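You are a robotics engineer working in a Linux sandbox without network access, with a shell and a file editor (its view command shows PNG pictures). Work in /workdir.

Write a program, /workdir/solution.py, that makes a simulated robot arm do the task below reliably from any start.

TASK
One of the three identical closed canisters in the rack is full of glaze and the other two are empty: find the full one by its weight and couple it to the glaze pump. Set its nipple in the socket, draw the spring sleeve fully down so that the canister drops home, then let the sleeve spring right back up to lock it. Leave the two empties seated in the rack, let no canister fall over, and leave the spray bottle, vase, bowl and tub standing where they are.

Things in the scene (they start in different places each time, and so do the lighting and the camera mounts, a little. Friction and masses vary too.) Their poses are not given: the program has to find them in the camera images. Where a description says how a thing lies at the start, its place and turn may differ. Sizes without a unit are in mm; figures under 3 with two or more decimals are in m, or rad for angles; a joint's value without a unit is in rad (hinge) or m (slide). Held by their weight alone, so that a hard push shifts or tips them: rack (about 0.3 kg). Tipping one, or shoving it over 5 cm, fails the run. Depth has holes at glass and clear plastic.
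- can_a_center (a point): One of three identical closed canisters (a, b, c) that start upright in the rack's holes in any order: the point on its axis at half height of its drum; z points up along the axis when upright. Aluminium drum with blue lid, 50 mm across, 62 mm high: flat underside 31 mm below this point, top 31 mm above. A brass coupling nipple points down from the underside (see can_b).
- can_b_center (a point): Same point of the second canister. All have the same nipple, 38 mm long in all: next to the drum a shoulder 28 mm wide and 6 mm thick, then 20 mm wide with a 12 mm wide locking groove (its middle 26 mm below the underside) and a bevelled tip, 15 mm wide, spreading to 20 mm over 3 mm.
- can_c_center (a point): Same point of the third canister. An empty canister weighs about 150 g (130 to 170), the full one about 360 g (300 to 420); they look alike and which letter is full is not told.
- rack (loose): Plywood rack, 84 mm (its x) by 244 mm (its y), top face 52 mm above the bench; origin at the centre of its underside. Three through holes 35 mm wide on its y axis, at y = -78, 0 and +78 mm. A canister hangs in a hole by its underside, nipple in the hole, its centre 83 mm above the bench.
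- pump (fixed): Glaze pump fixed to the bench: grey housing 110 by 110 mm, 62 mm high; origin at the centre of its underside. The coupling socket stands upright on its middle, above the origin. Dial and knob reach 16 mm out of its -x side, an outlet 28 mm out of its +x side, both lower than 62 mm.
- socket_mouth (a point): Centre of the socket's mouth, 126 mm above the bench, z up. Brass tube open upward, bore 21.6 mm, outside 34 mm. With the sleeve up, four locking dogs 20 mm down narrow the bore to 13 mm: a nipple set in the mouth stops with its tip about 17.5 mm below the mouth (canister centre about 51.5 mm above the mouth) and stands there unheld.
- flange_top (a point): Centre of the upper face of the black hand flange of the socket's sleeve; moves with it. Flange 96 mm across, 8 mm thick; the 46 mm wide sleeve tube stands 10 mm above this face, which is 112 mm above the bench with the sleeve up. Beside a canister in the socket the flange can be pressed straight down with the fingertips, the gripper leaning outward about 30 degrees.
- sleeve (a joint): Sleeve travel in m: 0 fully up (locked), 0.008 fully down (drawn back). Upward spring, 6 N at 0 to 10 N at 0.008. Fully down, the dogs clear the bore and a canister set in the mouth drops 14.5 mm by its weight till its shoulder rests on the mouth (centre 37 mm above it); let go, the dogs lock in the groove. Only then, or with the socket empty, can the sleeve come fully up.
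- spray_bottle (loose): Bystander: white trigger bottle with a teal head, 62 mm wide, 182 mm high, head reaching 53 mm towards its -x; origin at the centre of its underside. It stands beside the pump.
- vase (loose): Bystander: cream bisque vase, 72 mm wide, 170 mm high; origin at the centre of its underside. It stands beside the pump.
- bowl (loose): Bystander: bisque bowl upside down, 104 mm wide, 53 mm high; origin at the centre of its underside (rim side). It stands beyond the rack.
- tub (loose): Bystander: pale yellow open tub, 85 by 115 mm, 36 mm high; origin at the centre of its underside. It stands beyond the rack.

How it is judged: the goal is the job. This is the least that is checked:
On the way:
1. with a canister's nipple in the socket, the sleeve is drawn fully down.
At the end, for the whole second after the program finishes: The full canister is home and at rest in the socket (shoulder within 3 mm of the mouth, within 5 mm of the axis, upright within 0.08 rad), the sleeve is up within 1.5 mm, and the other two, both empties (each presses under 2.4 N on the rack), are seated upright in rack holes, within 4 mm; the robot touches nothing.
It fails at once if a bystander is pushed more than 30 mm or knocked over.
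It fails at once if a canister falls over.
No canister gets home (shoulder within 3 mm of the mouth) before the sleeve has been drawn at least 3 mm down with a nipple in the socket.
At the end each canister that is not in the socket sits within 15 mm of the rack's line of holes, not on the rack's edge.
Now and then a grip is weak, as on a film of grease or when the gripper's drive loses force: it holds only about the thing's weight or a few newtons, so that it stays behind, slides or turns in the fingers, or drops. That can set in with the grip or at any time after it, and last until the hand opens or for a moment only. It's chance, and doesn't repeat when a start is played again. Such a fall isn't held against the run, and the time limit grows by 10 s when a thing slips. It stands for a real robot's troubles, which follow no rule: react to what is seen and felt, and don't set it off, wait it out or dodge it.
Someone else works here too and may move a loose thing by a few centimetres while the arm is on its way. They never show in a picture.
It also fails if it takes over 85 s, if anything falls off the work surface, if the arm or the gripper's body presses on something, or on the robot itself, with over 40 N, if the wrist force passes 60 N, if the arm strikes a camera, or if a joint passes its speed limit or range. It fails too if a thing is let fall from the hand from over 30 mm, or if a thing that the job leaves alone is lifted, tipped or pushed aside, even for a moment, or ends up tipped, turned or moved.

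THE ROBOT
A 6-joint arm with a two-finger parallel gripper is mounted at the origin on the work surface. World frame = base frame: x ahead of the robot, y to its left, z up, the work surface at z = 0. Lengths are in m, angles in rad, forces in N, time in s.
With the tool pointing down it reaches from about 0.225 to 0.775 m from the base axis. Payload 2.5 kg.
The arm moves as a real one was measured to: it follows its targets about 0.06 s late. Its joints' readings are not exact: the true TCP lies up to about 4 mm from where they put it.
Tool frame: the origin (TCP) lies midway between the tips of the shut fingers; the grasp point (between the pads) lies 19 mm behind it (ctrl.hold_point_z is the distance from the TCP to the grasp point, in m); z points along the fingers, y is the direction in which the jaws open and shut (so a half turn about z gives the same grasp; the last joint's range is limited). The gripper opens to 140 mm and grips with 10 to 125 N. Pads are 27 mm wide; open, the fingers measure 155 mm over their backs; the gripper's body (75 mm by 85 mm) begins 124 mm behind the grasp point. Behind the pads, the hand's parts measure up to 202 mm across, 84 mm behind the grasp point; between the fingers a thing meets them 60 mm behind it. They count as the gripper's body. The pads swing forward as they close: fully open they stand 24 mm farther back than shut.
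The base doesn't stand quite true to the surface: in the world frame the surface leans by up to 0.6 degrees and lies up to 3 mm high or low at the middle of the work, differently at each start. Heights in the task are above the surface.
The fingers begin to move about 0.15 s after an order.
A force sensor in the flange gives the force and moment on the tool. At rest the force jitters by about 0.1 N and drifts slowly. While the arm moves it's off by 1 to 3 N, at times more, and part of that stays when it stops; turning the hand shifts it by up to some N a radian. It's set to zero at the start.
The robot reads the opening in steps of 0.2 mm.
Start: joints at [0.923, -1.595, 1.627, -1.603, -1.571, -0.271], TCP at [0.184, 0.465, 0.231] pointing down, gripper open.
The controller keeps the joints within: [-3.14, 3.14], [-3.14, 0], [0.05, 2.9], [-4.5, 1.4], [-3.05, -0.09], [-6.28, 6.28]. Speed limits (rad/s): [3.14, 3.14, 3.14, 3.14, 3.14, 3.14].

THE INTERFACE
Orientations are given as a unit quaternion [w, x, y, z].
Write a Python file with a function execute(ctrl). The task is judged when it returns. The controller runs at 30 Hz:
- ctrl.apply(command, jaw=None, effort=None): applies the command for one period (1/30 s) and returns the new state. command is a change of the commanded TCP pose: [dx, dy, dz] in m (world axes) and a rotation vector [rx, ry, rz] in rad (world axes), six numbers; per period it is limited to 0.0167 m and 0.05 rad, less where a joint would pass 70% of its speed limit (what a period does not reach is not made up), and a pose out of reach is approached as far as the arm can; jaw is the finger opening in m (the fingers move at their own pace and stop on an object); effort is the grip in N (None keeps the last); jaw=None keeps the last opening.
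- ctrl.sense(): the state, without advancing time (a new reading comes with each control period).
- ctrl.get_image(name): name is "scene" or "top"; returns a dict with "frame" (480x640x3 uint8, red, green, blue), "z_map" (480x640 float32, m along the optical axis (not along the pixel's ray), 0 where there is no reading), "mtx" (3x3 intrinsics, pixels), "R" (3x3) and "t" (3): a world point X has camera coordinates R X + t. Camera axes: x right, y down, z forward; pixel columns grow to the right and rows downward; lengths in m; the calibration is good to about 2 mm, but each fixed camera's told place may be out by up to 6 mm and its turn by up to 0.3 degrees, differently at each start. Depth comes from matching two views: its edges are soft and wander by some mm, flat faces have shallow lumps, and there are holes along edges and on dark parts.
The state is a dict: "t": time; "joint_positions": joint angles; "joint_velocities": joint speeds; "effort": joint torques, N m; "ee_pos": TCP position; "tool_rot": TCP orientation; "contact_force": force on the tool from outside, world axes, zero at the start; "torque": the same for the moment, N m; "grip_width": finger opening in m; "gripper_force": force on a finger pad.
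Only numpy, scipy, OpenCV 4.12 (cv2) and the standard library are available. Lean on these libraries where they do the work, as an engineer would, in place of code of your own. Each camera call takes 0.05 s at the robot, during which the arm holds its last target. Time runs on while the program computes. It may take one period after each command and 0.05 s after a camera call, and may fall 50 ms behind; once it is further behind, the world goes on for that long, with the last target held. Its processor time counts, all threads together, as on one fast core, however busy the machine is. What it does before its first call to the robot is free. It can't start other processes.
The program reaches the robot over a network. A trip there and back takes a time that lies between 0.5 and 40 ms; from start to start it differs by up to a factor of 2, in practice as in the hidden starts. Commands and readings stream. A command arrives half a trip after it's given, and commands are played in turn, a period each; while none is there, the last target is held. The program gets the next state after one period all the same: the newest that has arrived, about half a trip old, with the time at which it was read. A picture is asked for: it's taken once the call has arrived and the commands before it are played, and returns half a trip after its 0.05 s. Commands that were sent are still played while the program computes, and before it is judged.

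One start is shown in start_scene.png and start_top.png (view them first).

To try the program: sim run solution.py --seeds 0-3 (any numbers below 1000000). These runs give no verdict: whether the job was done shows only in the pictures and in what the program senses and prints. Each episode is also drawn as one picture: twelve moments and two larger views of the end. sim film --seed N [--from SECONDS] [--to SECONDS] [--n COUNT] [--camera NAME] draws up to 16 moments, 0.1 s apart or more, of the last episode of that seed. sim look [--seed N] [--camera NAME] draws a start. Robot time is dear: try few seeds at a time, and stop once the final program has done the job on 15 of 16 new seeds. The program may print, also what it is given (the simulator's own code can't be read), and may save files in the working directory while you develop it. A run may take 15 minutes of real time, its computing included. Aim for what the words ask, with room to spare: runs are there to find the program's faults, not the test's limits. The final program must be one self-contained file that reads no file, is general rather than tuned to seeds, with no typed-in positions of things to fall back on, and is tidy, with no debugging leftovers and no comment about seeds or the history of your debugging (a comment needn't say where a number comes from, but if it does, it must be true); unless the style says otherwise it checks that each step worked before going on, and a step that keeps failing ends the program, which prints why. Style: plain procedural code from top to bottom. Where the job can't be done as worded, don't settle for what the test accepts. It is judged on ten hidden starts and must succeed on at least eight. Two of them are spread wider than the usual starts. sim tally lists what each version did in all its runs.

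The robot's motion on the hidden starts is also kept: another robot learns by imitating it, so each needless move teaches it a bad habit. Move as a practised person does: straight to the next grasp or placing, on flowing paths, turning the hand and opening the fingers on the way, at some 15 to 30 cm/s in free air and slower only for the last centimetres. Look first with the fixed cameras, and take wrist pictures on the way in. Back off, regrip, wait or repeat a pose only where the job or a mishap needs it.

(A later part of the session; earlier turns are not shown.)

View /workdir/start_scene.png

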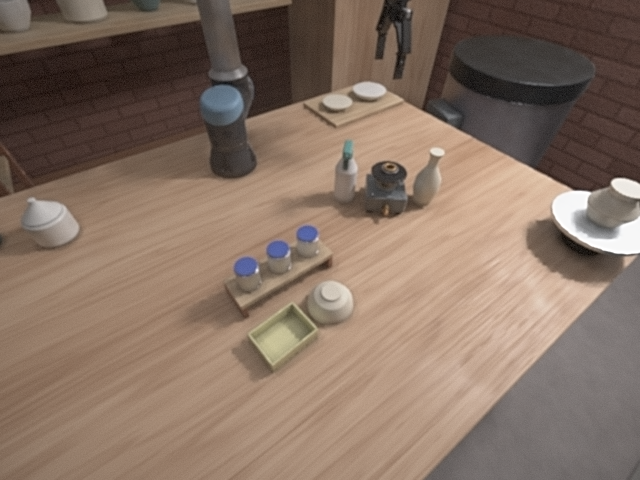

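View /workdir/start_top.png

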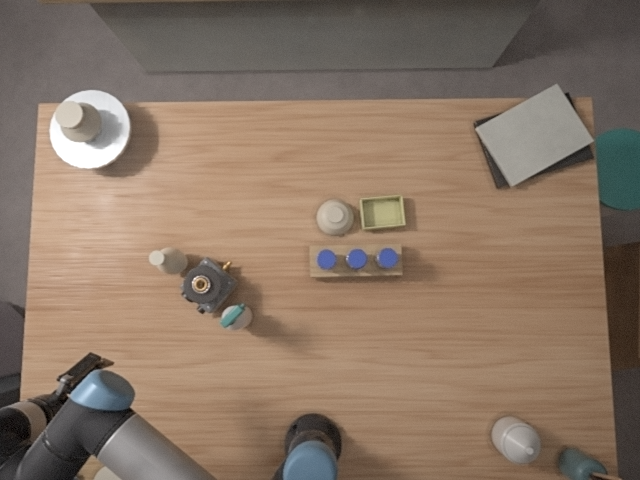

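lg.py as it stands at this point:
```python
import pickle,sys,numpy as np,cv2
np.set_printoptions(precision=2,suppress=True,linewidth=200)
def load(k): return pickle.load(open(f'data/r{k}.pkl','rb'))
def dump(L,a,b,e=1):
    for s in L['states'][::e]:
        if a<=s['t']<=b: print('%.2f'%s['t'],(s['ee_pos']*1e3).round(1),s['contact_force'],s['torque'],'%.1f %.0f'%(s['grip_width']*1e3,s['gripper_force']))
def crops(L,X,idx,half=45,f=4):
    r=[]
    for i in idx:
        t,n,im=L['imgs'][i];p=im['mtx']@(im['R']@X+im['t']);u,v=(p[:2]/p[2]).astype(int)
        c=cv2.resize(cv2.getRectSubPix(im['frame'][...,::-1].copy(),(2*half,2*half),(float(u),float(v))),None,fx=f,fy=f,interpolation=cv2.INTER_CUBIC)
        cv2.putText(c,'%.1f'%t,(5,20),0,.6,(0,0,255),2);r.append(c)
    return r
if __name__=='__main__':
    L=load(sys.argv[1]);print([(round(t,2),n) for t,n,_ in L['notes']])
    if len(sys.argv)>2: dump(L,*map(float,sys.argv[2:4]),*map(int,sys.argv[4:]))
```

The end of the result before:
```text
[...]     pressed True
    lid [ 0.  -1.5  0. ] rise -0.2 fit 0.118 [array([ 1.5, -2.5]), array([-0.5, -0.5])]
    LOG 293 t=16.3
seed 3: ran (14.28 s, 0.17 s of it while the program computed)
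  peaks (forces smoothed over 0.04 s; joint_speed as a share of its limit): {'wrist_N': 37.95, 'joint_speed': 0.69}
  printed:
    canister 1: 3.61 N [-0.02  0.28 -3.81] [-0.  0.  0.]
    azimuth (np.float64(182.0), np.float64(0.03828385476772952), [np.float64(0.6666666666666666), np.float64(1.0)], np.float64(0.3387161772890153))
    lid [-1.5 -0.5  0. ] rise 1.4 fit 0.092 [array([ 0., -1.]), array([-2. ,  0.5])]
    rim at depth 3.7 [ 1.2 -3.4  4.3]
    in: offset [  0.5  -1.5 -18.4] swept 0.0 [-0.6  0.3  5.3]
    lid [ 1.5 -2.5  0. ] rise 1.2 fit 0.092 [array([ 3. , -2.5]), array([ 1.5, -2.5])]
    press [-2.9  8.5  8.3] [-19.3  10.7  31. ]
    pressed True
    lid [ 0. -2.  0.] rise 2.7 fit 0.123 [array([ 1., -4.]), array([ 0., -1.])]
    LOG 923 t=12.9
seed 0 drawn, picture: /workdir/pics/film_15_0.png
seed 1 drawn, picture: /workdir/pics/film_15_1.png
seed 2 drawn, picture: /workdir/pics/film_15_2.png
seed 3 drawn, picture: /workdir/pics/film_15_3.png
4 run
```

View /workdir/pics/film_15_1.png

```bash
cd /workdir; python3 lg.py 817 2.4 5.2;python3 lg.py 817 14.4 17 ; python3 lg.py 923 10 12.3; python3 - <<'E'
from lg import *
for k in ('630','817','293','923'):
    L=load(k);S=L['states'];v=np.array([abs(s['joint_velocities']) for s in S]);i=v.max(1).argmax();print(k,S[i]['t'],v[i],S[i]['ee_pos'],S[i]['joint_positions'])
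    print([(round(t,1),n) for t,n,_ in L['notes']])
    for t,n,d in L['notes']:
        if n=='lids': print('  ',round(t,1),[((s-d['lids'][np.linalg.norm(d['lids']-s,axis=1).argmin()])[:2]*1e3).round(1) for s in d['seen']])
E
```

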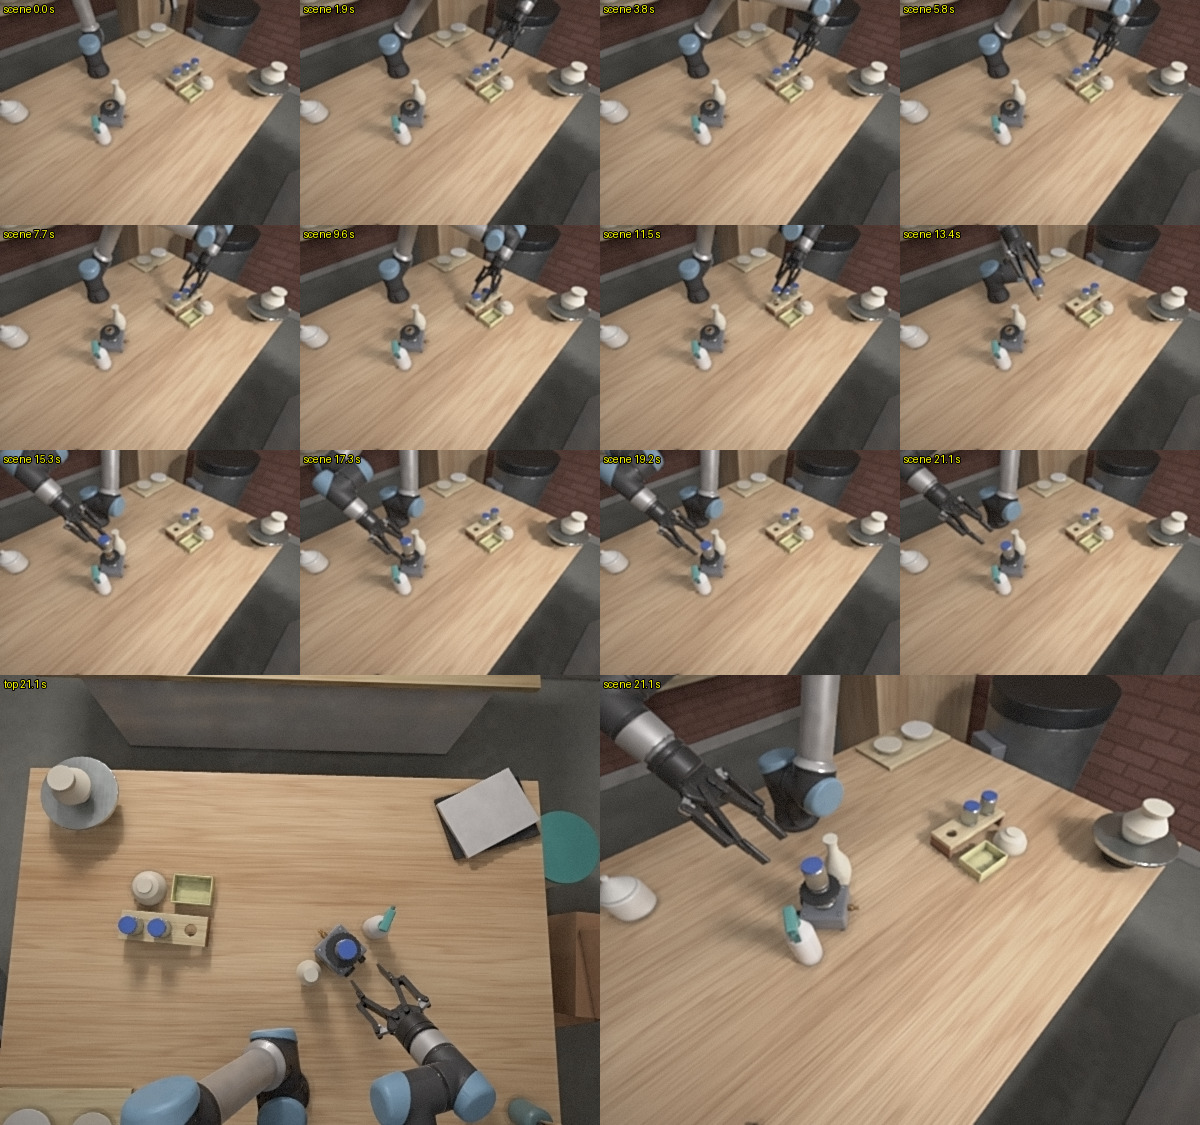

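```text
[(0.17, 'plan'), (1.96, 'lids'), (2.71, 'lids'), (4.69, 'lids'), (7.31, 'lids'), (9.93, 'lids'), (11.12, 'carry'), (14.81, 'hover'), (16.14, 'in'), (17.23, 'press')]
2.42 [462.1 415.1  90.7] [1.87 5.12 0.74] [ 1.26 -0.14 -0.01] 87.9 0
2.46 [462.1 415.1  87.3] [1.79 5.41 1.09] [ 1.2  -0.14  0.01] 87.9 0
2.49 [462.2 415.2  84.1] [2.09 6.   1.35] [ 1.19 -0.12 -0.  ] 87.9 0
2.52 [462.2 415.2  81.1] [1.75 6.01 1.55] [ 1.23 -0.16  0.01] 87.9 0
2.56 [462.1 415.2  78.5] [2.02 6.06 0.15] [ 1.27 -0.14  0.01] 87.9 0
2.59 [462.  415.2  76.7] [2.06 6.05 0.31] [ 1.27 -0.14  0.  ] 87.9 0
2.74 [462.2 415.3  75.4] [1.87 5.34 1.39] [ 1.18 -0.13  0.02] 87.9 0
2.77 [462.2 415.3  75.5] [1.78 5.55 1.46] [ 1.17 -0.15  0.02] 87.9 0
2.81 [462.2 415.3  75.5] [1.9  5.67 1.49] [ 1.17 -0.12  0.02] 87.9 0
2.84 [462.2 415.3  75.5] [1.84 5.72 1.34] [ 1.19 -0.13 -0.  ] 87.9 0
2.88 [462.2 415.3  75.5] [1.87 5.69 1.28] [ 1.18 -0.14  0.01] 87.9 0
2.91 [462.2 415.3  75.5] [1.83 5.51 1.32] [ 1.19 -0.14  0.  ] 87.9 0
2.94 [462.2 415.3  75.5] [1.67 5.63 1.35] [ 1.17 -0.13  0.  ] 87.9 0
2.98 [462.2 415.3  75.5] [1.7  5.63 1.17] [ 1.19 -0.14  0.01] 87.9 0
3.01 [462.2 415.3  75.5] [1.84 5.67 1.32] [ 1.19 -0.13  0.01] 87.9 0
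3.04 [462.2 415.3  75.5] [1.85 5.61 1.11] [ 1.2  -0.16  0.  ] 87.2 0
3.08 [462.2 415.3  75.5] [1.8  5.53 1.25] [ 1.19 -0.13  0.01] 80.1 0
3.11 [462.2 415.3  75.5] [1.86 5.61 1.07] [ 1.19 -0.14 -0.01] 72.0 0
3.14 [462.2 415.3  75.5] [1.88 5.55 1.13] [ 1.18 -0.12  0.01] 63.6 0
3.17 [462.2 415.3  75.5] [1.22 6.48 1.52] [ 1.19 -0.38  0.18] 55.2 1
3.21 [462.3 415.2  75.7] [ 1.88  6.76 16.3 ] [-1.35  0.64 -0.17] 48.6 50
3.24 [462.3 415.4  75.9] [2.37 6.29 5.7 ] [ 0.48 -0.05  0.06] 48.6 50
3.27 [462.3 415.3  75.9] [2.16 6.34 5.64] [0.57 0.02 0.  ] 48.6 50
3.31 [462.3 415.3  75.9] [2.08 6.45 5.37] [0.59 0.01 0.02] 48.6 50
3.34 [462.3 415.3  75.9] [2.13 6.49 5.46] [ 0.59  0.02 -0.  ] 48.6 50
3.38 [462.3 415.3  75.9] [1.69 6.39 5.45] [ 0.58  0.12 -0.05] 48.6 50
3.41 [462.3 415.3  75.9] [2.13 6.15 4.96] [ 0.72  0.01 -0.  ] 48.6 50
3.44 [462.2 415.3  76. ] [2.05 5.66 0.19] [ 1.37 -0.17  0.03] 49.7 21
3.48 [462.1 415.3  76.3] [ 2.25  5.55 -0.36] [ 1.4  -0.16 -0.01] 50.5 9
3.51 [462.1 415.2  77.1] [ 1.64  5.7  -0.04] [ 1.3  -0.12 -0.01] 50.7 7
3.54 [462.1 415.2  78.3] [2.11 6.42 4.68] [ 0.65  0.1  -0.02] 48.2 52
3.58 [462.2 415.3  79.4] [ 2.1   5.45 -0.52] [ 1.44 -0.15 -0.02] 48.2 54
3.61 [462.2 415.3  80.1] [ 2.15  5.77 -0.38] [ 1.41 -0.17 -0.01] 48.2 54
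3.64 [462.2 415.4  80.5] [ 2.43  5.62 -0.63] [ 1.42 -0.15  0.01] 48.2 54
3.67 [462.2 415.3  80.5] [ 2.07  5.39 -0.71] [ 1.46 -0.14 -0.01] 48.2 54
3.71 [462.2 415.3  80.5] [ 2.21  5.66 -1.14] [ 1.46 -0.15 -0.01] 48.2 54
3.74 [462.2 415.3  80.4] [ 2.19  5.7  -0.86] [ 1.48 -0.15  0.  ] 48.2 54
3.77 [462.1 415.3  80.4] [ 2.13  5.62 -0.87] [ 1.48 -0.15  0.01] 48.2 54
3.81 [462.1 415.3  80.4] [ 1.91  5.71 -1.08] [ 1.47 -0.14 -0.01] 48.2 54
3.84 [462.1 415.3  80.4] [ 2.08  5.59 -0.86] [ 1.48 -0.15  0.01] 48.2 54
3.88 [462.1 415.3  80.4] [ 2.15  5.97 -0.96] [ 1.47 -0.17  0.01] 48.2 54
3.91 [462.1 415.3  80.4] [ 2.03  5.7  -0.72] [ 1.46 -0.15  0.01] 48.2 54
3.94 [462.1 415.3  80.4] [ 2.03  5.67 -0.89] [ 1.43 -0.16 -0.01] 48.2 54
3.98 [462.2 415.3  80.2] [ 1.8   5.78 -0.74] [ 1.44 -0.15  0.01] 48.2 54
4.01 [462.2 415.3  79.8] [ 1.75  5.98 -0.95] [ 1.47 -0.15 -0.01] 48.2 54
4.04 [462.2 415.3  79.3] [ 1.76  5.95 -0.7 ] [ 1.48 -0.16 -0.  ] 48.2 54
4.08 [462.1 415.3  78.7] [ 1.89  5.87 -0.87] [ 1.46 -0.15  0.01] 48.2 54
4.11 [462.1 415.3  78.2] [2.65 6.57 6.32] [ 0.3   0.09 -0.01] 48.2 54
4.14 [462.2 415.3  78.1] [ 0.4   7.21 11.31] [-0.3   0.79 -0.36] 48.2 54
4.17 [462.2 415.3  78. ] [-0.18  7.08 16.08] [-1.18  1.14 -0.49] 48.2 55
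4.21 [462.2 415.3  77.9] [-1.    7.3  20.68] [-1.97  1.56 -0.66] 48.2 55
4.24 [462.2 415.3  77.8] [-1.72  7.76 24.81] [-2.63  1.89 -0.8 ] 48.2 55
4.28 [462.2 415.3  77.8] [-1.74  7.19 23.43] [-2.55  1.84 -0.78] 48.2 55
4.31 [462.2 415.3  77.8] [-1.6   6.82 22.63] [-2.43  1.76 -0.75] 48.2 55
4.34 [462.2 415.3  77.8] [-1.57  6.86 22.13] [-2.39  1.76 -0.73] 48.2 55
4.38 [462.2 415.3  77.8] [-0.19  4.49 11.42] [-0.94  0.8  -0.3 ] 49.1 35
4.41 [462.3 415.5  77.2] [1.76 5.87 1.28] [ 1.25 -0.13  0.01] 56.2 0
4.44 [462.2 415.4  76.6] [1.93 5.27 0.92] [ 1.22 -0.13  0.  ] 64.4 0
4.47 [462.2 415.3  76.3] [1.93 5.37 1.13] [ 1.19 -0.14 -0.  ] 72.5 0
4.51 [462.1 415.3  76.1] [1.98 5.39 1.22] [ 1.17 -0.13  0.01] 80.9 0
4.54 [462.2 415.3  76.1] [1.86 5.37 1.23] [ 1.18 -0.14 -0.01] 87.2 0
4.58 [462.2 415.3  75.9] [2.32 5.34 1.45] [ 1.17 -0.14  0.01] 87.9 0
4.72 [462.1 415.3  75.5] [1.93 5.31 1.31] [ 1.18 -0.13  0.01] 87.9 0
4.76 [462.2 415.3  75.5] [2.06 5.27 1.28] [ 1.18 -0.14  0.01] 87.9 0
4.79 [462.2 415.3  75.5] [1.81 5.42 1.41] [ 1.19 -0.12 -0.01] 87.9 0
4.83 [462.2 415.3  75.5] [1.96 5.5  1.25] [ 1.18 -0.14  0.01] 87.9 0
4.86 [462.2 415.3  75.5] [1.83 5.45 1.34] [ 1.17 -0.14  0.01] 87.9 0
4.89 [462.2 415.3  75.5] [1.87 5.6  1.34] [ 1.19 -0.14  0.01] 87.9 0
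4.92 [462.2 415.3  75.5] [1.84 5.43 1.33] [ 1.17 -0.14  0.  ] 87.9 0
4.96 [462.2 415.3  75.5] [1.69 5.38 1.33] [ 1.17 -0.13  0.01] 87.9 0
4.99 [462.2 415.3  75.5] [1.75 5.23 1.3 ] [ 1.17 -0.14  0.02] 87.9 0
5.03 [462.2 415.3  75.5] [1.86 5.4  1.26] [ 1.19 -0.14 -0.  ] 87.2 0
5.06 [462.2 415.3  75.5] [1.97 5.36 1.4 ] [ 1.19 -0.14  0.01] 80.1 0
5.09 [462.2 415.3  75.5] [1.79 5.24 1.27] [ 1.2  -0.13  0.01] 72.0 0
5.12 [462.2 415.3  75.5] [1.91 5.27 1.31] [ 1.19 -0.12  0.01] 63.6 0
5.16 [462.2 415.3  75.5] [1.94 5.26 1.12] [ 1.18 -0.14  0.  ] 55.2 0
5.19 [462.3 415.2  75.7] [ 1.8   3.87 15.49] [-1.31  0.47 -0.1 ] 48.6 50
[(0.17, 'plan'), (1.96, 'lids'), (2.71, 'lids'), (4.69, 'lids'), (7.31, 'lids'), (9.93, 'lids'), (11.12, 'carry'), (14.81, 'hover'), (16.14, 'in'), (17.23, 'press')]
14.43 [ 413.  -140.9  216.6] [-7.22 11.06 -3.42] [-0.92  1.72 -0.15] 48.2 50
14.46 [ 413.  -140.9  214.2] [-7.88 11.92 -3.97] [-0.92  1.76 -0.12] 48.2 50
14.49 [ 412.9 -140.8  212.6] [-7.71 11.58 -2.91] [-0.86  1.7  -0.11] 48.2 50
14.64 [ 413.  -140.9  210.7] [-7.56 11.41 -2.01] [-0.83  1.63 -0.12] 48.2 50
14.68 [ 413.  -141.   210.7] [-7.38 11.3  -2.34] [-0.84  1.62 -0.12] 48.2 50
14.71 [ 413.  -141.   210.7] [-7.46 11.31 -2.23] [-0.84  1.62 -0.13] 48.2 50
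14.74 [ 413.  -141.   210.8] [-7.63 11.19 -1.97] [-0.86  1.63 -0.11] 48.2 50
14.78 [ 413.  -141.   210.8] [-7.41 11.33 -2.31] [-0.83  1.62 -0.13] 48.2 50
14.81 [ 413.  -141.   210.8] [-7.4  11.18 -2.33] [-0.83  1.63 -0.14] 48.2 50
14.84 [ 413.  -141.   210.8] [-7.45 11.25 -2.02] [-0.83  1.64 -0.11] 48.2 50
14.88 [ 413.  -141.   210.8] [-7.38 11.31 -2.24] [-0.84  1.63 -0.12] 48.2 50
14.91 [ 413.  -141.   210.8] [-7.56 11.27 -2.11] [-0.83  1.63 -0.13] 48.2 50
14.94 [ 413.  -141.   210.8] [-7.57 11.61 -2.07] [-0.79  1.62 -0.11] 48.2 50
14.97 [ 413.  -141.2  210.6] [-7.26 11.89 -1.56] [-0.68  1.58 -0.09] 48.2 50
15.01 [ 412.9 -141.7  210.2] [-7.35 11.74 -1.27] [-0.64  1.56 -0.02] 48.2 50
15.04 [ 412.8 -142.9  209.3] [-7.34 12.26 -1.44] [-0.63  1.55 -0.04] 48.2 50
15.07 [ 412.5 -144.5  208. ] [-7.02 12.06 -1.31] [-0.67  1.56 -0.07] 48.2 50
15.11 [ 412.2 -146.7  206.2] [-7.63 10.84 -1.6 ] [-0.77  1.6  -0.12] 48.2 50
15.14 [ 411.9 -149.   204.2] [-7.56 10.83 -1.67] [-0.83  1.62 -0.15] 48.2 50
15.18 [ 411.5 -151.1  202. ] [-7.57 10.65 -2.26] [-0.89  1.61 -0.17] 48.2 50
15.21 [ 411.2 -153.   199.5] [-8.02  9.52 -2.59] [-1.04  1.62 -0.25] 48.2 50
15.24 [ 411.  -154.1  197. ] [-7.48 10.08 -2.94] [-1.07  1.67 -0.23] 48.2 50
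15.28 [ 410.9 -154.5  194.6] [-7.95 11.24 -3.51] [-0.99  1.72 -0.17] 48.2 50
15.31 [ 410.8 -154.4  192.9] [-7.76 11.32 -3.96] [-0.92  1.75 -0.14] 48.2 50
15.34 [ 410.8 -154.4  192. ] [-7.47 10.99 -2.94] [-0.84  1.67 -0.11] 48.2 50
15.38 [ 410.8 -154.4  191.3] [-7.11 10.63 -2.07] [-0.85  1.62 -0.12] 48.2 50
15.41 [ 410.9 -154.4  190.5] [-7.25 11.01 -1.87] [-0.83  1.61 -0.12] 48.2 50
15.44 [ 410.9 -154.4  189.6] [-7.31 10.93 -1.64] [-0.84  1.63 -0.13] 48.2 50
15.47 [ 410.9 -154.4  188.8] [-7.47 10.75 -1.96] [-0.85  1.64 -0.1 ] 48.2 50
15.51 [ 410.9 -154.4  188. ] [-7.36 11.31 -2.09] [-0.83  1.63 -0.12] 48.2 50
15.54 [ 410.8 -154.4  187.1] [-7.63 11.08 -2.19] [-0.83  1.63 -0.12] 48.2 50
15.57 [ 410.8 -154.4  186.3] [-8.52 10.3  -1.97] [-1.04  1.82 -0.16] 48.2 50
15.61 [ 410.8 -154.5  185.4] [-8.48 10.27 -2.18] [-1.07  1.87 -0.16] 48.2 50
15.64 [ 410.8 -154.5  184.5] [-8.72 10.12 -2.23] [-1.09  1.87 -0.16] 48.2 50
15.68 [ 410.7 -154.5  183.6] [-8.53 10.47 -1.97] [-1.08  1.84 -0.16] 48.2 50
15.71 [ 410.7 -154.6  182.8] [-8.64 10.49 -2.22] [-1.03  1.81 -0.16] 48.2 50
15.74 [ 410.6 -154.6  181.9] [-8.29 11.06 -2.28] [-1.02  1.79 -0.17] 48.2 50
15.78 [ 410.6 -154.6  181. ] [-7.98 10.88 -2.65] [-0.99  1.76 -0.16] 48.2 50
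15.81 [ 410.5 -154.6  180.1] [-7.86 11.   -2.33] [-0.96  1.74 -0.14] 48.2 50
15.84 [ 410.5 -154.6  179.2] [-8.17 10.5  -2.24] [-0.96  1.75 -0.15] 48.2 50
15.88 [ 410.5 -154.6  178.3] [-8.24 10.54 -2.1 ] [-0.95  1.75 -0.14] 48.2 50
15.91 [ 410.5 -154.6  177.4] [-8.11 11.05 -2.28] [-0.95  1.74 -0.15] 48.2 50
15.94 [ 410.5 -154.6  176.5] [-7.67 10.6  -1.94] [-0.95  1.73 -0.16] 48.2 50
15.97 [ 410.5 -154.6  175.6] [-8.01 10.54 -1.96] [-0.94  1.72 -0.14] 48.2 50
16.01 [ 410.4 -154.6  174.8] [-7.98 10.33 -1.9 ] [-0.95  1.71 -0.14] 48.2 50
16.04 [ 410.4 -154.6  173.9] [-8.22 10.64 -2.24] [-0.93  1.73 -0.16] 48.2 50
16.07 [ 410.4 -154.6  173.1] [-8.16 10.39 -2.22] [-0.94  1.71 -0.15] 48.2 50
16.11 [ 410.4 -154.6  172.2] [-8.23 10.11 -2.04] [-0.93  1.7  -0.15] 48.2 50
16.14 [ 410.7 -154.7  171.6] [-11.88  12.56  14.21] [1.45 0.33 0.54] 48.2 51
16.29 [ 411.1 -154.8  171.2] [-16.49  15.42  24.6 ] [3.38 0.34 1.46] 48.2 51
16.32 [ 411.1 -154.8  171.2] [-16.31  15.34  24.31] [3.34 0.34 1.46] 48.2 51
16.36 [ 411.1 -154.8  171.2] [-16.39  15.28  24.02] [3.33 0.34 1.43] 48.2 51
16.39 [ 411.1 -154.8  171.2] [-16.46  15.38  24.01] [3.33 0.34 1.43] 48.2 51
16.43 [ 411.1 -154.8  171.2] [-14.27  14.28  16.19] [2.16 0.89 1.07] 49.1 31
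16.46 [ 410.8 -154.8  170.7] [-7.95 11.25  1.12] [-0.47  1.08 -0.11] 56.0 0
16.49 [ 410.7 -154.8  170.4] [-7.99 11.22  1.49] [-0.46  1.06 -0.14] 64.2 0
16.52 [ 410.6 -154.8  170.2] [-7.71 11.18  1.2 ] [-0.45  1.04 -0.14] 67.7 0
16.56 [ 410.6 -154.8  170.2] [-7.67 11.18  1.2 ] [-0.44  1.03 -0.14] 68.1 0
16.59 [ 410.6 -154.8  170.2] [-7.62 11.27  1.75] [-0.44  1.01 -0.14] 68.1 0
16.62 [ 410.6 -154.9  169.9] [-7.47 11.38  2.32] [-0.4   0.96 -0.13] 68.1 0
16.66 [ 410.4 -155.   169.2] [-7.53 11.31  2.64] [-0.39  0.94 -0.13] 68.1 0
16.69 [ 410.  -155.3  167.7] [-6.95 11.04  3.  ] [-0.39  0.93 -0.14] 68.1 0
16.73 [ 409.5 -155.7  165.4] [-7.35 11.93  2.73] [-0.38  0.92 -0.15] 68.1 0
16.76 [ 408.7 -156.1  162.2] [-7.43 12.06  3.16] [-0.22  0.91 -0.04] 68.1 0
16.79 [ 407.8 -156.7  158.2] [-7.44 11.4   2.59] [-0.37  0.93 -0.11] 68.1 0
16.82 [ 406.6 -157.4  153.5] [-7.54 11.68  0.98] [-0.45  1.02 -0.12] 68.1 0
16.86 [ 405.4 -158.   148.7] [-7.2  11.17  0.13] [-0.49  1.09 -0.12] 68.1 0
16.89 [ 404.3 -158.5  144.5] [-7.21 10.91  0.56] [-0.51  1.15 -0.12] 68.1 0
16.93 [ 403.5 -158.9  141.1] [-7.19 11.1   1.1 ] [-0.49  1.11 -0.13] 68.1 0
16.96 [ 402.8 -159.4  138.3] [-7.3  11.01  2.05] [-0.47  1.07 -0.13] 68.1 0
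16.99 [ 402.2 -159.8  135.7] [-7.85 11.09  2.05] [-0.46  1.04 -0.14] 68.1 0
[(0.18, 'plan'), (2.57, 'lids'), (3.31, 'lids'), (4.51, 'carry'), (7.79, 'hover'), (9.22, 'in'), (10.31, 'press')]
10.01 [ 432.7 -228.2  137.8] [-3.39 -1.07 -2.25] [-0.05  1.29 -0.01] 68.1 0
10.04 [ 431.6 -228.2  135.1] [-3.28 -0.22 -1.81] [-0.05  1.21  0.02] 68.1 0
10.07 [ 430.7 -228.3  132.7] [-2.69 -0.28 -1.5 ] [-0.06  1.19 -0.  ] 68.1 0
10.11 [ 429.9 -228.4  130.3] [-3.15 -0.57 -1.44] [-0.05  1.17 -0.  ] 68.1 0
10.14 [ 429.  -228.4  127.9] [-3.75 -0.8  -1.34] [-0.07  1.21  0.01] 68.1 0
10.18 [ 428.1 -228.4  125.7] [-3.65 -1.09 -1.82] [-0.07  1.25  0.01] 68.1 0
10.21 [ 427.5 -228.4  124. ] [-3.45 -1.09 -2.21] [-0.06  1.3   0.02] 68.1 0
10.24 [ 427.1 -228.4  123.1] [-3.01 -1.62 -2.06] [-0.08  1.26 -0.  ] 68.1 0
10.28 [ 427.  -228.4  122.7] [-3.05 -1.42 -1.83] [-0.06  1.22  0.  ] 68.1 0
10.31 [ 427.  -228.5  122.7] [-3.3  -1.49 -1.41] [-0.06  1.18 -0.  ] 68.1 0
10.34 [ 427.  -228.5  122.7] [-3.35 -1.29 -0.99] [-0.06  1.13  0.01] 68.1 0
10.38 [ 427.1 -228.6  122.3] [-3.24 -1.13 -0.87] [-0.09  1.12  0.01] 68.1 0
10.41 [ 427.1 -228.6  121.6] [-3.29 -1.1  -1.47] [-0.05  1.17  0.  ] 68.1 0
10.44 [ 427.1 -228.6  120.7] [-3.93 -1.19 -1.6 ] [-0.05  1.17  0.02] 68.1 0
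10.47 [ 427.1 -228.5  119.8] [-3.69 -1.16 -1.46] [-0.06  1.18  0.03] 68.1 0
10.51 [ 427.1 -228.5  118.9] [-3.58 -0.86 -0.86] [-0.05  1.19  0.  ] 68.1 0
10.54 [ 427.1 -228.5  118. ] [-3.19 -0.74 -0.67] [-0.05  1.18 -0.02] 68.1 0
10.57 [ 427.1 -228.5  117.1] [-3.35 -0.76 -1.41] [-0.07  1.17  0.01] 68.1 0
10.61 [ 427.1 -228.5  116.2] [-3.17 -1.14 -1.33] [-0.05  1.16  0.  ] 68.1 0
10.64 [ 427.1 -228.5  115.3] [-3.54 -1.12 -1.5 ] [-0.04  1.18  0.02] 68.1 0
10.68 [ 427.1 -228.5  114.4] [-3.4  -1.07 -1.58] [-0.07  1.18  0.01] 68.1 0
10.71 [ 427.1 -228.5  113.5] [-2.92 -1.05 -1.29] [-0.05  1.18  0.  ] 68.1 0
10.74 [ 427.1 -228.5  112.6] [-2.93 -0.87 -1.53] [-0.07  1.17  0.01] 68.1 0
10.78 [ 427.2 -228.5  111.7] [-3.39 -0.9  -1.65] [-0.06  1.18  0.01] 68.1 0
10.81 [ 427.2 -228.6  110.9] [-5.63  0.14  5.29] [0.16 0.67 0.19] 68.1 3
10.84 [ 427.3 -228.7  110.2] [-6.63  1.24  4.82] [0.45 0.96 0.37] 68.1 3
10.88 [ 427.3 -228.6  109.5] [-6.49  0.86  4.93] [0.41 0.96 0.36] 68.1 3
10.91 [ 427.3 -228.6  108.8] [-6.53  0.93  5.23] [0.43 0.98 0.37] 68.1 3
10.94 [ 427.3 -228.6  108.2] [-6.75  1.07  5.44] [0.47 0.98 0.39] 68.1 3
10.97 [ 427.4 -228.6  107.6] [-6.82  1.34  5.56] [0.53 0.98 0.42] 68.1 3
11.01 [ 427.4 -228.7  107.1] [-6.87  1.73  5.83] [0.57 0.98 0.46] 68.1 4
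11.04 [ 427.4 -228.7  106.5] [-7.4   1.51  6.08] [0.59 1.02 0.48] 68.1 4
11.07 [ 427.4 -228.6  105.9] [-6.01  1.04  3.6 ] [0.43 1.01 0.35] 68.1 2
11.11 [ 427.4 -228.7  105.3] [-4.92 -0.25  2.2 ] [-0.04  0.59  0.08] 68.1 3
11.14 [ 427.5 -228.8  104.9] [-5.04  0.15  6.28] [0.27 0.35 0.24] 68.1 4
11.18 [ 427.6 -228.8  104.3] [-5.96  0.96  6.97] [0.38 0.39 0.33] 68.1 4
11.21 [ 427.6 -228.8  103.7] [-5.87  1.1   7.57] [0.43 0.39 0.34] 68.1 4
11.24 [ 427.6 -228.8  103.2] [-6.59  1.18  7.79] [0.45 0.38 0.37] 68.1 4
11.28 [ 427.6 -228.8  102.6] [-10.58   2.62  15.64] [0.91 0.02 0.67] 68.1 9
11.31 [ 427.8 -229.   102.4] [-19.23   7.21  26.56] [2.33 0.43 1.6 ] 68.1 14
11.34 [ 427.9 -229.1  102.4] [-23.13   9.18  30.65] [3.   0.79 2.03] 68.1 16
11.38 [ 427.9 -229.1  102.4] [-23.45   9.77  30.61] [3.12 0.88 2.09] 68.1 16
11.41 [ 427.9 -229.1  102.4] [-22.97   9.7   29.98] [3.09 0.9  2.08] 68.1 16
11.44 [ 427.9 -229.1  102.4] [-22.73   9.44  29.28] [3.03 0.91 2.06] 68.1 16
11.47 [ 427.9 -229.1  102.4] [-22.61   9.49  29.14] [3.02 0.88 2.05] 68.1 15
11.51 [ 427.9 -229.1  102.4] [-22.56   9.29  28.97] [3.01 0.9  2.04] 68.1 15
11.54 [ 427.9 -229.1  102.4] [-22.46   9.12  29.06] [3.   0.88 2.01] 68.1 15
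11.57 [ 427.9 -229.1  102.4] [-22.57   9.3   28.94] [3.   0.87 2.03] 68.1 15
11.61 [ 427.9 -229.   102.5] [-21.7    8.95  27.87] [2.87 0.87 1.95] 68.1 15
11.64 [ 427.8 -229.   102.7] [-13.86   5.2   15.8 ] [1.73 0.9  1.2 ] 68.1 9
11.68 [ 427.6 -228.8  103.2] [-6.28  0.94  6.09] [0.48 0.46 0.4 ] 68.1 4
11.71 [ 427.6 -228.8  104. ] [-5.73  0.89  6.38] [0.31 0.35 0.29] 68.1 4
11.74 [ 427.5 -228.8  104.9] [-5.34  0.82  5.41] [0.29 0.38 0.27] 68.1 4
11.78 [ 427.5 -228.8  105.9] [-5.31 -0.    5.11] [0.23 0.41 0.23] 68.1 4
11.81 [ 427.5 -228.8  106.9] [-5.35  0.07  4.15] [0.15 0.43 0.19] 68.1 3
11.84 [ 427.5 -228.8  107.9] [-4.62  0.04  3.67] [0.1  0.44 0.14] 68.1 3
11.88 [ 427.5 -228.8  108.8] [-4.06 -0.38  3.62] [0.04 0.44 0.11] 68.1 3
11.91 [ 427.5 -228.8  109.8] [-3.62 -0.71  2.98] [-0.02  0.45  0.07] 68.1 3
11.94 [ 427.4 -228.8  110.8] [-3.68 -0.29  2.67] [-0.05  0.47  0.04] 68.1 2
11.97 [ 427.4 -228.7  111.7] [-2.91 -0.83 -2.14] [-0.08  1.1  -0.  ] 68.1 0
12.01 [ 427.2 -228.6  112.4] [-2.91 -0.9  -2.15] [-0.04  1.16  0.05] 68.1 0
12.04 [ 427.  -228.6  113.1] [-2.82 -0.95 -2.12] [-0.07  1.12  0.  ] 68.1 0
12.07 [ 426.5 -228.5  113.8] [-2.4  -1.37 -2.84] [-0.06  1.13  0.02] 68.1 0
12.11 [ 425.6 -228.4  114.9] [-2.21 -0.9  -2.49] [-0.06  1.15 -0.  ] 68.1 0
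12.14 [ 424.2 -228.4  116.8] [-1.95 -0.82 -2.54] [-0.06  1.17  0.01] 68.1 0
12.18 [ 422.3 -228.4  119.3] [-2.1  -0.98 -2.2 ] [-0.05  1.16  0.02] 68.1 0
12.21 [ 419.9 -228.5  122.6] [-2.75 -1.   -2.13] [-0.06  1.15  0.01] 68.1 0
12.24 [ 417.1 -228.6  126.6] [-2.33 -0.96 -2.14] [-0.08  1.16  0.01] 68.1 0
12.28 [ 413.7 -228.7  131.3] [-2.63 -0.7  -2.  ] [-0.05  1.18  0.01] 68.1 0
630 7.0083 [0.8  0.38 0.45 1.25 0.45 2.18] [0.46 0.01 0.27] [-0.74 -2.12  2.11 -1.79 -1.   -1.14]
[(0.2, 'plan'), (3.4, 'lids'), (4.1, 'lids'), (5.3, 'carry'), (9.1, 'hover'), (10.5, 'in'), (11.5, 'press')]
   3.4 [array([-0.2, -0.1]), array([ 0.1, -1.2]), array([1. , 0.1])]
   4.1 [array([ 0.3, -0.9]), array([-2. ,  0.8]), array([-0.1, -1. ])]
817 13.725 [0.92 0.59 0.49 1.09 0.38 2.18] [ 0.42 -0.03  0.27] [-0.93 -2.25  2.15 -1.67 -1.   -4.34]
[(0.2, 'plan'), (2.0, 'lids'), (2.7, 'lids'), (4.7, 'lids'), (7.3, 'lids'), (9.9, 'lids'), (11.1, 'carry'), (14.8, 'hover'), (16.1, 'in'), (17.2, 'press')]
   2.0 [array([ 0.8, -1.7]), array([-0.4, -1.5]), array([ 0.9, -0. ])]
   2.7 [array([ 0.6, -1.5]), array([-0.2, -0.7]), array([-0.4, -1.6])]
   4.7 [array([ 0.9, -1.6]), array([-0.4, -1.6]), array([-2.2, -1.1])]
   7.3 [array([ 0.8, -1.2]), array([ 0.4, -1.7])]
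   9.9 [array([ 0.7, -1.1])]
293 9.1917 [0.62 0.44 0.65 1.23 0.55 1.99] [ 0.62 -0.04  0.27] [-0.59 -1.64  1.81 -2.05 -1.03 -1.  ]
[(0.2, 'plan'), (3.4, 'lids'), (4.2, 'lids'), (6.8, 'lids'), (8.0, 'carry'), (10.8, 'hover'), (12.6, 'in'), (13.7, 'press')]
   3.4 [array([0.6, 2. ]), array([-0.4,  3.6]), array([-0.8, -1.8])]
   4.2 [array([-0.6, -0.7]), array([0.2, 3. ])]
   6.8 [array([-0.2,  0.3]), array([-1.9,  1.4])]
923 6.175 [1.08 0.83 0.79 0.84 1.02 2.17] [0.5  0.02 0.27] [ 0.04 -1.84  2.02 -2.22 -1.98 -2.46]
[(0.2, 'plan'), (2.6, 'lids'), (3.3, 'lids'), (4.5, 'carry'), (7.8, 'hover'), (9.2, 'in'), (10.3, 'press')]
   2.6 [array([ 0. , -0.1]), array([0. , 0.3]), array([0.7, 0.6])]
   3.3 [array([-0.2,  0.4]), array([-0.2,  0.7]), array([1.3, 1.5])]
```

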